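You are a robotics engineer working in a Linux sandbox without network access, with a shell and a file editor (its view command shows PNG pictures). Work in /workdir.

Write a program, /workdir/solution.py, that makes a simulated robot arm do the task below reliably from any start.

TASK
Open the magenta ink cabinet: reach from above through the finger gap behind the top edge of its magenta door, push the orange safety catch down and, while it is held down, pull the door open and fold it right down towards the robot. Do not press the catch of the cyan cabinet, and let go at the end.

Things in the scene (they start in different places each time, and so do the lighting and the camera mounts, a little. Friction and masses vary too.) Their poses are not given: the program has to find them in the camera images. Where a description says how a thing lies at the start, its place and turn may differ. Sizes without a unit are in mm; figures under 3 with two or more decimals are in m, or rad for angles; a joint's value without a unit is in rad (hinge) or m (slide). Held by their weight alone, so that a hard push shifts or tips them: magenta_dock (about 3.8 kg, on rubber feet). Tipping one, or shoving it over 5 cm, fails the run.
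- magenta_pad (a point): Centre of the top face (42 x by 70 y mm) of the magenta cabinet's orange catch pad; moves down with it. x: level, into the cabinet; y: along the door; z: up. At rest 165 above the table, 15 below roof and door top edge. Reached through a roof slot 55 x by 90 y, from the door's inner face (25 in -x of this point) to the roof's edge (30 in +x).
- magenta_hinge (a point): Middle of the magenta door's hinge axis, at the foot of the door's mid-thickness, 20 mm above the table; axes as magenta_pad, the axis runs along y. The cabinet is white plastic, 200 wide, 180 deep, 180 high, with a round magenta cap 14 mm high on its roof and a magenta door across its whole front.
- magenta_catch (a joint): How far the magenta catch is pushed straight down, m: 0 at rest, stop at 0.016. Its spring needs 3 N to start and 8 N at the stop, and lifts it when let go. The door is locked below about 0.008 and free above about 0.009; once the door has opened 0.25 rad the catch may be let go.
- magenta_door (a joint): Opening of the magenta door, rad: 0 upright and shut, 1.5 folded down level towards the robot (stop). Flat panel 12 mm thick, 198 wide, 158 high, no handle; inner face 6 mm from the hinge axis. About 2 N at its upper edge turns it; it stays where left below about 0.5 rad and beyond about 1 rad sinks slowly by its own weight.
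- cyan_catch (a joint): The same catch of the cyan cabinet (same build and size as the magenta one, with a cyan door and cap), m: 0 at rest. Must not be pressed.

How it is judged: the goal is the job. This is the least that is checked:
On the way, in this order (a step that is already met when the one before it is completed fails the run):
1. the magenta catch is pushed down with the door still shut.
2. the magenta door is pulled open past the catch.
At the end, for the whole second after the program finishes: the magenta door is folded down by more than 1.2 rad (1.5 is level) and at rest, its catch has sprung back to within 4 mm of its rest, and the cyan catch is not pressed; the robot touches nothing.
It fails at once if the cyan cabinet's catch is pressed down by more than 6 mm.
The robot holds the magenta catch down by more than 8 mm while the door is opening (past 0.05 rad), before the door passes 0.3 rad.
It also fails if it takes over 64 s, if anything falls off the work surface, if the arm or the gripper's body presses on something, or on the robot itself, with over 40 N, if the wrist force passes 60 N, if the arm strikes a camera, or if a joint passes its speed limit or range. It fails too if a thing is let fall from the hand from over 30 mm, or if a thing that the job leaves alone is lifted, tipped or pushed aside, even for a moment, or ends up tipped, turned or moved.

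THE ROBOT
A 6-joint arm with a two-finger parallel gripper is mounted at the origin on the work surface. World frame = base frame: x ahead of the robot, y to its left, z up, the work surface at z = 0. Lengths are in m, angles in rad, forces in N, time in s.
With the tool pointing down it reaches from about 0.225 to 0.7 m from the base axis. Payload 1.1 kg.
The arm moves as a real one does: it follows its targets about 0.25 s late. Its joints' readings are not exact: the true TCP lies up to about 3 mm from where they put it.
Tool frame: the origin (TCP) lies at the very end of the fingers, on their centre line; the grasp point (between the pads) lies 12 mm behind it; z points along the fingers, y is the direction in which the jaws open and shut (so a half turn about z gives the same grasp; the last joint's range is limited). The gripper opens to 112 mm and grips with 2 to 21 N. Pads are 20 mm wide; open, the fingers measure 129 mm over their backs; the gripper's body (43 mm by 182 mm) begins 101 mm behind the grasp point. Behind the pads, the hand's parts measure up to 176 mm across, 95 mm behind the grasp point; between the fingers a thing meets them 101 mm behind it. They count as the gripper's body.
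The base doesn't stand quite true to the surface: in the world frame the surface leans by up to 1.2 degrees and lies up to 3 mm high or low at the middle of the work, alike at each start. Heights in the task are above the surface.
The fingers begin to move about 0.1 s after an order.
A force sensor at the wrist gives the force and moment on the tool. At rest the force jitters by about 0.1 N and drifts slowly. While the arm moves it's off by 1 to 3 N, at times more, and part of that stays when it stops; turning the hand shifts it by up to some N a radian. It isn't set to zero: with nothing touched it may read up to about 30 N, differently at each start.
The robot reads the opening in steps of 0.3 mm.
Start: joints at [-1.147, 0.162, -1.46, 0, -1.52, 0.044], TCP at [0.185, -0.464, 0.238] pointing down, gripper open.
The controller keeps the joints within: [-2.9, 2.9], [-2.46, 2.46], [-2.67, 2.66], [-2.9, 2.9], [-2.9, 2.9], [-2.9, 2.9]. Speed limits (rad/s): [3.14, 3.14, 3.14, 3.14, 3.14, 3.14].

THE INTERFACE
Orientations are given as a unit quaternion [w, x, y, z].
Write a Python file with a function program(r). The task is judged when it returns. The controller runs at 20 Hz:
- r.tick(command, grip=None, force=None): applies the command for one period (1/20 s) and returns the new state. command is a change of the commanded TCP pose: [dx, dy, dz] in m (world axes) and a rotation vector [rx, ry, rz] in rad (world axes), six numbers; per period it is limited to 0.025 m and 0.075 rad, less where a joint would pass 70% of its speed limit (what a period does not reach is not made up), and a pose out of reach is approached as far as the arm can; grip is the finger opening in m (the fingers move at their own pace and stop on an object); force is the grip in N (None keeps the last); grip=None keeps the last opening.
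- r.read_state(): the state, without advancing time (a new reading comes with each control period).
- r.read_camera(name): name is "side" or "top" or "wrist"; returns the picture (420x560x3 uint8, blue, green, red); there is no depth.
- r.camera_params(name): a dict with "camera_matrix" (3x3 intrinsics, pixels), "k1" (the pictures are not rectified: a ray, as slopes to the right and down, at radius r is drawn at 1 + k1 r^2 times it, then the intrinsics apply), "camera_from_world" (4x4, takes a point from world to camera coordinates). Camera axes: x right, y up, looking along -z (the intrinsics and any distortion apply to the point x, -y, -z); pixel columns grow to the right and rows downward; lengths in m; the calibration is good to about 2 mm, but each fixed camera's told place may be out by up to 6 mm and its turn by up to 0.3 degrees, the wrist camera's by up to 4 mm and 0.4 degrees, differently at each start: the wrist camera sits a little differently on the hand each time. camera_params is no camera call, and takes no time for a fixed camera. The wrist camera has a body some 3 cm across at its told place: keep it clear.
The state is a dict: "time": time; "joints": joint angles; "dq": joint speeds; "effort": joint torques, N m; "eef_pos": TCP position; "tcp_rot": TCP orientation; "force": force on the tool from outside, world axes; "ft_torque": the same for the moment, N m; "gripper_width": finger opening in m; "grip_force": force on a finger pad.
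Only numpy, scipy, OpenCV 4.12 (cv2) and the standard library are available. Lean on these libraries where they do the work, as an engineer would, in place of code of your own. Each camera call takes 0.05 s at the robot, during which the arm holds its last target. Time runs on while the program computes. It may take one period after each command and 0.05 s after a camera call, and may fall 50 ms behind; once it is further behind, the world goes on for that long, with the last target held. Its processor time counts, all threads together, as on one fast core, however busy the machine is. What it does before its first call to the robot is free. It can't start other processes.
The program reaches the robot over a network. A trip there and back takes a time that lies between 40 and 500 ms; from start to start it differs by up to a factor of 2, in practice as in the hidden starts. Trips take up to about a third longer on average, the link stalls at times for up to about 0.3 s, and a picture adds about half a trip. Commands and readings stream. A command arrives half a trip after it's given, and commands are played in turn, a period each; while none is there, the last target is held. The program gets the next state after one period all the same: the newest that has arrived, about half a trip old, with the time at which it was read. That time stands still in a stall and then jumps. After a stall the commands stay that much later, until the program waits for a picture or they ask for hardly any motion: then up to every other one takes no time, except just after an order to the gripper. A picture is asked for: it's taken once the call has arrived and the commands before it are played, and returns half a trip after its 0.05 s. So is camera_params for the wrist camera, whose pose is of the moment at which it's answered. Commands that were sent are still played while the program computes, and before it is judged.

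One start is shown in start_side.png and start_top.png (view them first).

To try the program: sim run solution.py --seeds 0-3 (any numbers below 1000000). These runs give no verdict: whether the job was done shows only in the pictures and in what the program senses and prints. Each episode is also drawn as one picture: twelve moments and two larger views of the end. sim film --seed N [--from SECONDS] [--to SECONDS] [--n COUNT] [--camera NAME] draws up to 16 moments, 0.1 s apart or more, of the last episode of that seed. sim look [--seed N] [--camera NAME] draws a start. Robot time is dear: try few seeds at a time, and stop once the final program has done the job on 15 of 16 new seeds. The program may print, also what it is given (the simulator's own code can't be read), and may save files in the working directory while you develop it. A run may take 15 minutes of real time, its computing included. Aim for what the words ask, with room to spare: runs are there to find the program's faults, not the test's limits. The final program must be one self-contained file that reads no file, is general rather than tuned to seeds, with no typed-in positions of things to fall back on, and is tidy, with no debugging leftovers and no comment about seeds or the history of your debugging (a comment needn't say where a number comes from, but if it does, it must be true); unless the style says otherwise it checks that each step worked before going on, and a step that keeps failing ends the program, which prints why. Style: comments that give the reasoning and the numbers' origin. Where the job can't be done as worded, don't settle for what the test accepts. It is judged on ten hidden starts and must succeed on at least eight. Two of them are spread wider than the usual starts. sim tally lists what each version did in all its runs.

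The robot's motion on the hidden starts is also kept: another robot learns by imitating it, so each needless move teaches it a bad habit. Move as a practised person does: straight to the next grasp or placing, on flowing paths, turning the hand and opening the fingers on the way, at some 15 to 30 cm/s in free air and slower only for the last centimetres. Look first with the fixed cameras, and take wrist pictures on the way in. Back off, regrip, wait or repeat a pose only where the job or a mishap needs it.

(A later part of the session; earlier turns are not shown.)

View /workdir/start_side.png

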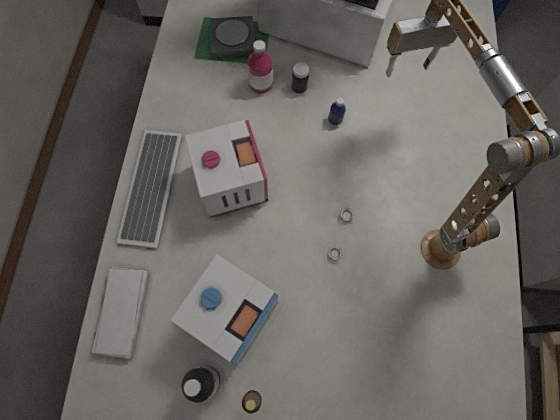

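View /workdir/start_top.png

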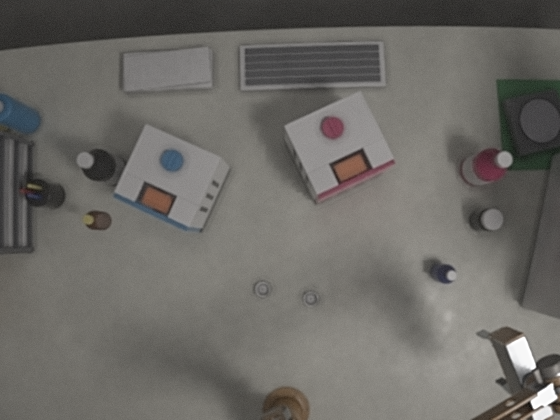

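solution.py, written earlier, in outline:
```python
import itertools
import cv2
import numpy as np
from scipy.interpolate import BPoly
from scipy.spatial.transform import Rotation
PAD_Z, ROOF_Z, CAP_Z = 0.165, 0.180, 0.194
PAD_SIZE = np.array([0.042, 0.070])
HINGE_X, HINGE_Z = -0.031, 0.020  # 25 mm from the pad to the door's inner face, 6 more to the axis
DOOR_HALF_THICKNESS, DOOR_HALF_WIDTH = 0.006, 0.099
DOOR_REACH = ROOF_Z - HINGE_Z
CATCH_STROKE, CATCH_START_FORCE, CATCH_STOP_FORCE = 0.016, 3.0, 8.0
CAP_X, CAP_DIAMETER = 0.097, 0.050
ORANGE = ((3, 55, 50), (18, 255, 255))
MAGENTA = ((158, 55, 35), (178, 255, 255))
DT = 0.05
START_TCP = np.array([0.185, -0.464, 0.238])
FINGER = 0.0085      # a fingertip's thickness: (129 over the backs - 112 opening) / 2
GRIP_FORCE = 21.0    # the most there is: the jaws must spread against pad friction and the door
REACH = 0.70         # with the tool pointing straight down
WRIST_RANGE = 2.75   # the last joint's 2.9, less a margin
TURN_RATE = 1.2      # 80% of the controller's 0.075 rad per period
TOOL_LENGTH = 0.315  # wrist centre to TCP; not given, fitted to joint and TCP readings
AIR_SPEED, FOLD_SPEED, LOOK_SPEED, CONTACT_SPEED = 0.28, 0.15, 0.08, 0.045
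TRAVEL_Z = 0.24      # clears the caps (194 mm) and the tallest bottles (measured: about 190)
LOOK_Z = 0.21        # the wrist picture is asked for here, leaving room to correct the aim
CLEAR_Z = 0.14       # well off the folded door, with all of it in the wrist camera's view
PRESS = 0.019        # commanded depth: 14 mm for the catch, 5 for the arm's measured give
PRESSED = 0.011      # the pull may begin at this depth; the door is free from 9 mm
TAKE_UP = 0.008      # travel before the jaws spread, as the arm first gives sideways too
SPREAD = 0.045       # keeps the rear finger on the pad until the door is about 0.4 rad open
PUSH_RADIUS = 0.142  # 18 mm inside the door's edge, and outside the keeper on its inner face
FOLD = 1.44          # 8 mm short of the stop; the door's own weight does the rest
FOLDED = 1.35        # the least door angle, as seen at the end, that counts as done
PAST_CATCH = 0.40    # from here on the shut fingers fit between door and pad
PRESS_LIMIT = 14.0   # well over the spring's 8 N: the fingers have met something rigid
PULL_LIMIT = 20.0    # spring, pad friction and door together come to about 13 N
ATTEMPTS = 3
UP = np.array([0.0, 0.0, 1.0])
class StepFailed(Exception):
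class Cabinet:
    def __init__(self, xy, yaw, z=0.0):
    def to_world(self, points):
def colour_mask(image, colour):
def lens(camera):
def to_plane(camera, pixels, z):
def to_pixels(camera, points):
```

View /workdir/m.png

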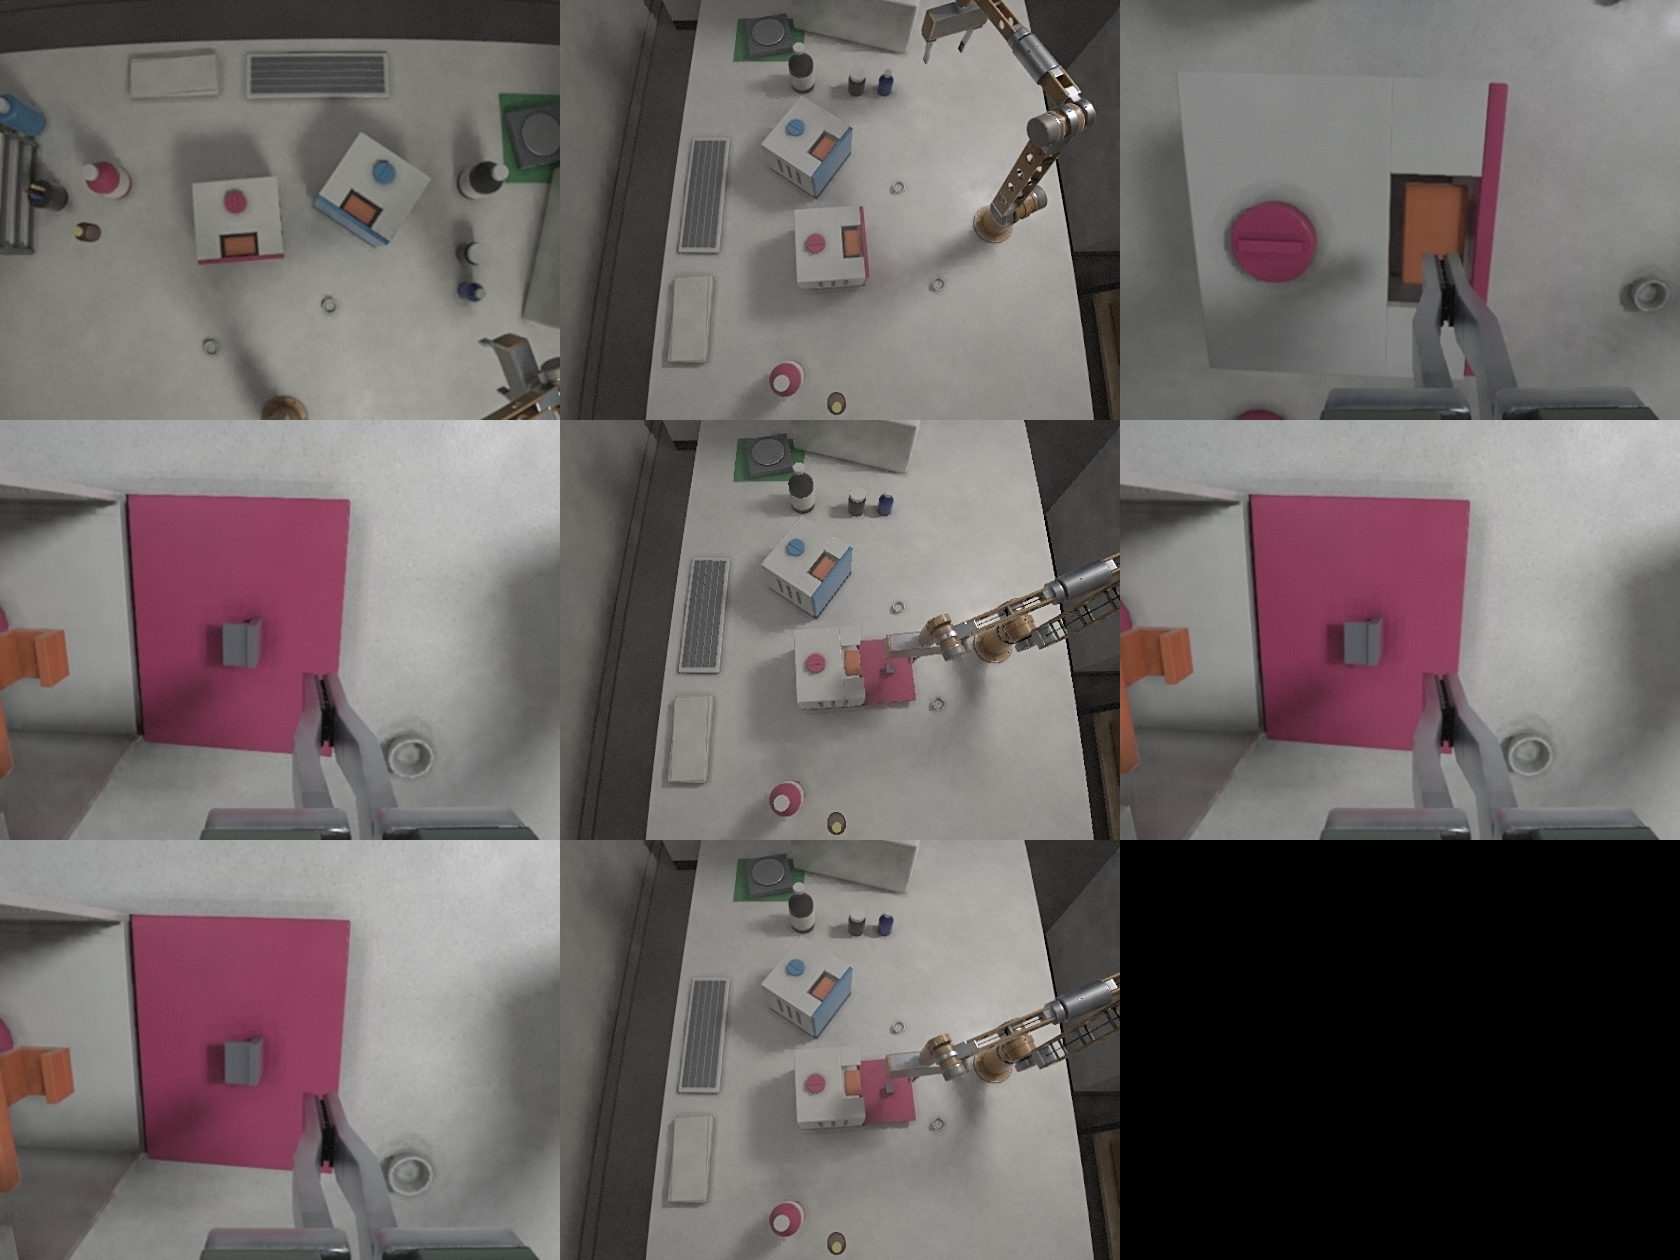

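```bash
cd /workdir; sim film --seed 39 --from 4.2 --to 7.2 --n 16 --camera wrist; cat > an4.py <<'E'
import pickle,time
from solution import *
out=[]
for k,xy,yaw,z in ((77702,(.6512,-.2363),.31,.0031),(76397,(.4556,.1039),.10,-.0017),(48129,(.6324,-.276),.04,.0048)):
    log,pics,par=pickle.load(open('data/r%d.pkl'%k,'rb'))
    p,s=par['wrist'];E=p['camera_from_world']@tcp_pose(s)
    print([ (sight_cabinet(q[1],par[q[0]][0]).origin[:2]-xy).round(4) for q in pics[:2]])
    _,im,a,b,_=pics[6];cam=dict(p,camera_from_world=E@np.linalg.inv(tcp_pose(b)));C=Cabinet(xy,yaw,z)
    corners=list(itertools.product((-.006,.006),(-.099,.099),(0,.16)));m=colour_mask(im,MAGENTA)
    votes=np.pad(cv2.resize(m,None,fx=.5,fy=.5,interpolation=cv2.INTER_AREA).astype(np.float32)-127.5,5)
    sc=[];A=np.arange(0,1.65,.05);t=time.process_time()
    for an in A:
        o=cv2.convexHull(np.round(to_pixels(cam,C.to_world(Rotation.from_euler('y',-an).apply(corners)+[HINGE_X,0,HINGE_Z]))/2).astype(np.int32))
        sc.append(cv2.matchTemplate(votes,cv2.fillConvexPoly(np.zeros((210,280),np.float32),o,1),cv2.TM_CCORR).max())
        if abs(an-1.5)<.001: cv2.polylines(im,[o*2],True,(0,255,0))
    print(A[np.argmax(sc)],time.process_time()-t);out.append(np.vstack([im,cv2.cvtColor(m,8)]))
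cv2.imwrite('m.png',np.hstack(out))
E
python3 an4.py; cp $(ls -t pics/* | head -1) m2.png
```

View /workdir/m2.png

View /workdir/m.png

```text
picture: /workdir/pics/part_0_39.png
[array([ 0.0083, -0.0055]), array([ 0.0091, -0.0103])]
1.5 0.05521253000000015
[array([ 0.0011, -0.0035]), array([ 0.011 , -0.0039])]
1.6 0.05559306000000008
[array([ 0.0086, -0.0033]), array([ 0.0116, -0.0092])]
1.6 0.054596160000000005
```

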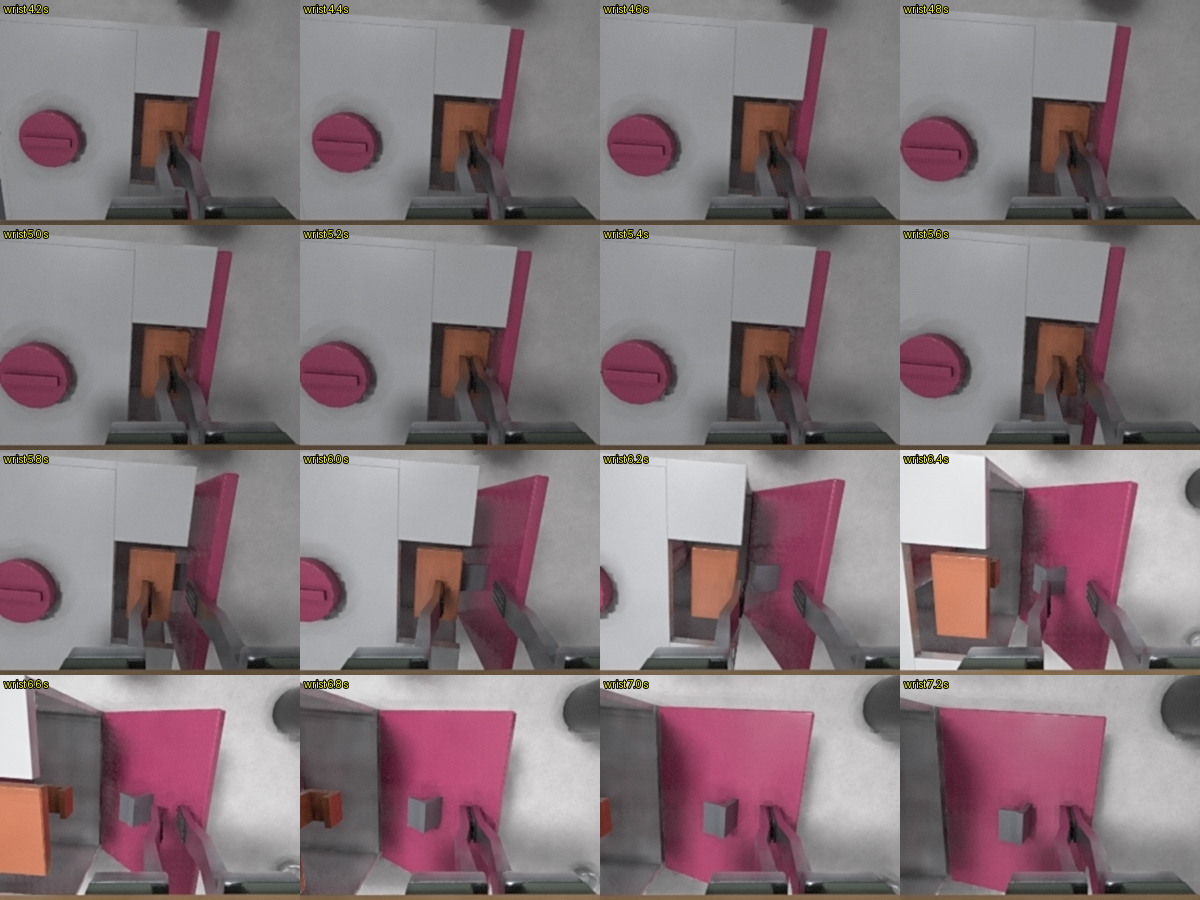

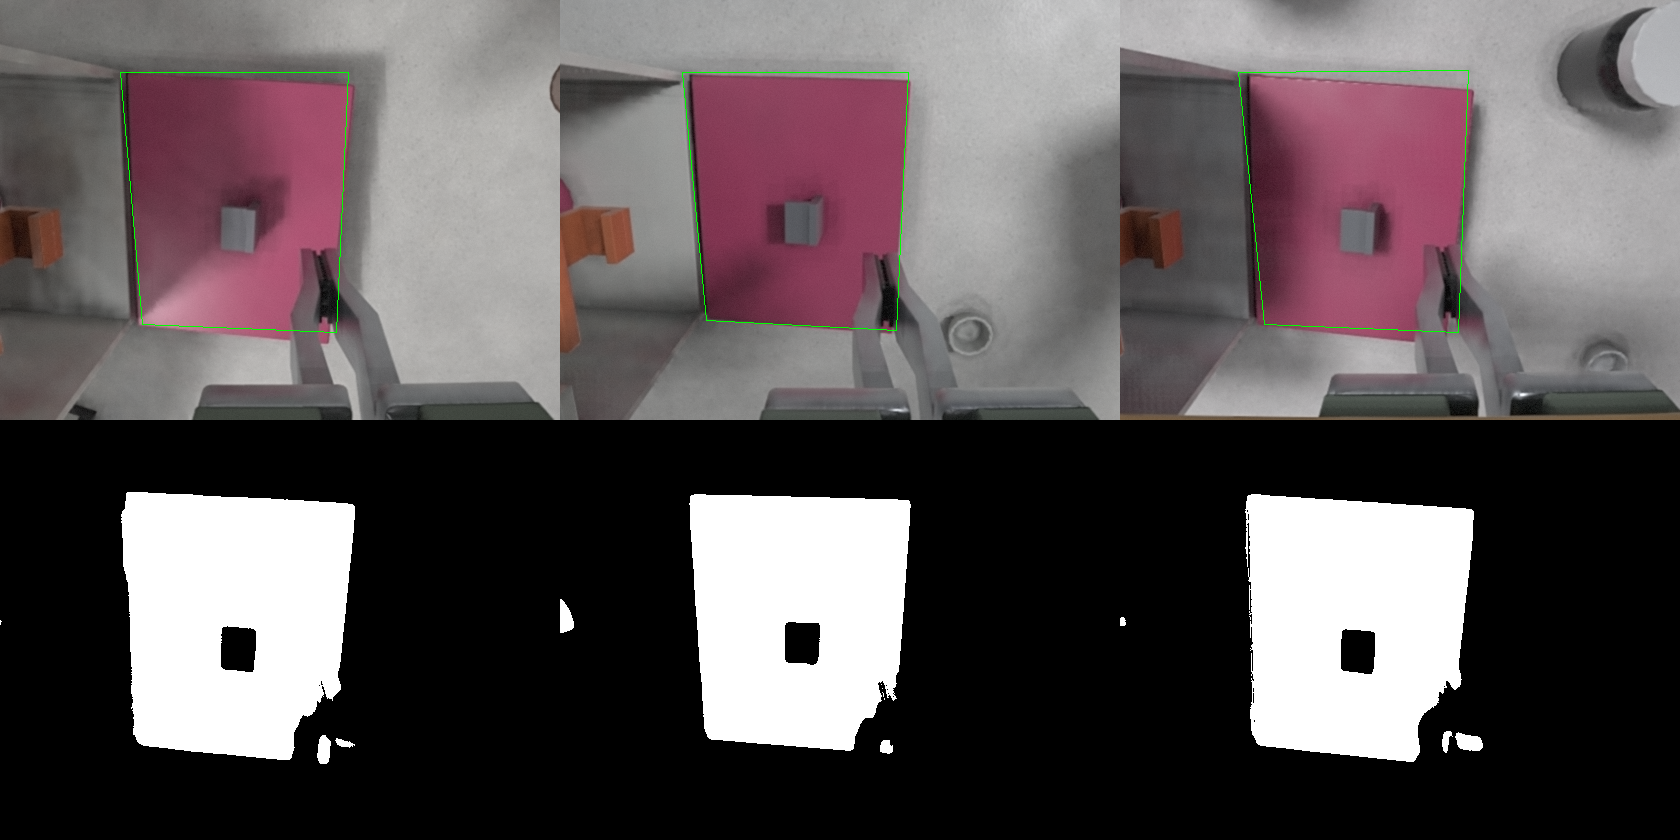

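```bash
cd /workdir; cat > an5.py <<'E'
import pickle,time,sys
from solution import *
np.set_printoptions(precision=4,suppress=True)
out=[]
for k in sys.argv[1:]:
    log,pics,par=pickle.load(open('data/r%s.pkl'%k,'rb'))
    p,s=par['wrist'];E=p['camera_from_world']@tcp_pose(s)
    _,im,a,b,_=pics[2];T=tcp_pose(b);T[:3,3]-=(b['eef_pos']-a['eef_pos'])/3;cam=dict(p,camera_from_world=E@np.linalg.inv(T))
    cs=[sight_cabinet(q[1],par[q[0]][0]) for q in pics[:2]]
    print(k,'took',b['time']-a['time'],'moved',b['eef_pos']-a['eef_pos'],'mount',np.linalg.inv(E)[:3,3],'fixed yaws',[round(np.degrees(c.yaw),1) for c in cs])
    m=colour_mask(im,ORANGE);o=max(cv2.findContours(m,0,1)[0],key=cv2.contourArea);print('  ',cv2.minAreaRect(to_plane(cam,o,.165)[:,:2].astype(np.float32)))
    big=cv2.resize(im,None,fx=3,fy=3,interpolation=cv2.INTER_CUBIC);cv2.polylines(big,[o*3+1],True,(0,255,0))
    for u in to_pixels(dict(p,camera_from_world=E),np.array([[x,y,z] for x in(.005,) for y in(-.0085,0,.0085) for z in (0,-.02)])):cv2.circle(big,tuple((u*3+1).astype(int)),2,(255,255,0),-1)
    col=[big[480:1050,750:1170]]
    for c,q in zip(cs,pics):
        u,v=to_pixels(par[q[0]][0],c.to_world([[.04,0,.18]]))[0].astype(int);g=cv2.resize(q[1],None,fx=5,fy=5,interpolation=cv2.INTER_CUBIC)
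        for C in(ORANGE,MAGENTA):cv2.polylines(g,[o*5+2 for o in cv2.findContours(colour_mask(q[1],C),0,1)[0]],True,(0,255,0))
        col.append(g[v*5-210:v*5+210,u*5-210:u*5+210])
    out.append(np.vstack(col))
cv2.imwrite('m.png',np.hstack(out))
E
python3 an5.py 64472 77702 76397 48129
```

View /workdir/m.png

```text
64472 took 0.16670000000000007 moved [ 0.0075  0.0084 -0.0138] mount [ 0.0714 -0.0142 -0.1739] fixed yaws [np.float64(-23.4), np.float64(-21.9)]
   ((0.6524505019187927, 0.14921781420707703), (0.07158548384904861, 0.04344087839126587), 67.23956298828125)
77702 took 0.16669999999999963 moved [ 0.0036  0.0013 -0.0178] mount [ 0.0714 -0.0142 -0.1739] fixed yaws [np.float64(15.9), np.float64(20.1)]
   ((0.6512339115142822, -0.23628778755664825), (0.04518485069274902, 0.07404176145792007), 14.750740051269531)
76397 took 0.15829999999999966 moved [ 0.0024  0.0025 -0.0158] mount [ 0.0714 -0.0142 -0.1739] fixed yaws [np.float64(5.1), np.float64(6.5)]
   ((0.45562657713890076, 0.10393001139163971), (0.043057359755039215, 0.07162918150424957), 3.528203010559082)
48129 took 0.2250000000000001 moved [ 0.0072  0.0019 -0.022 ] mount [ 0.0714 -0.0142 -0.1739] fixed yaws [np.float64(0.6), np.float64(3.5)]
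   ((0.6323660016059875, -0.27596792578697205), (0.07327236235141754, 0.04410228878259659), 87.73900604248047)
```

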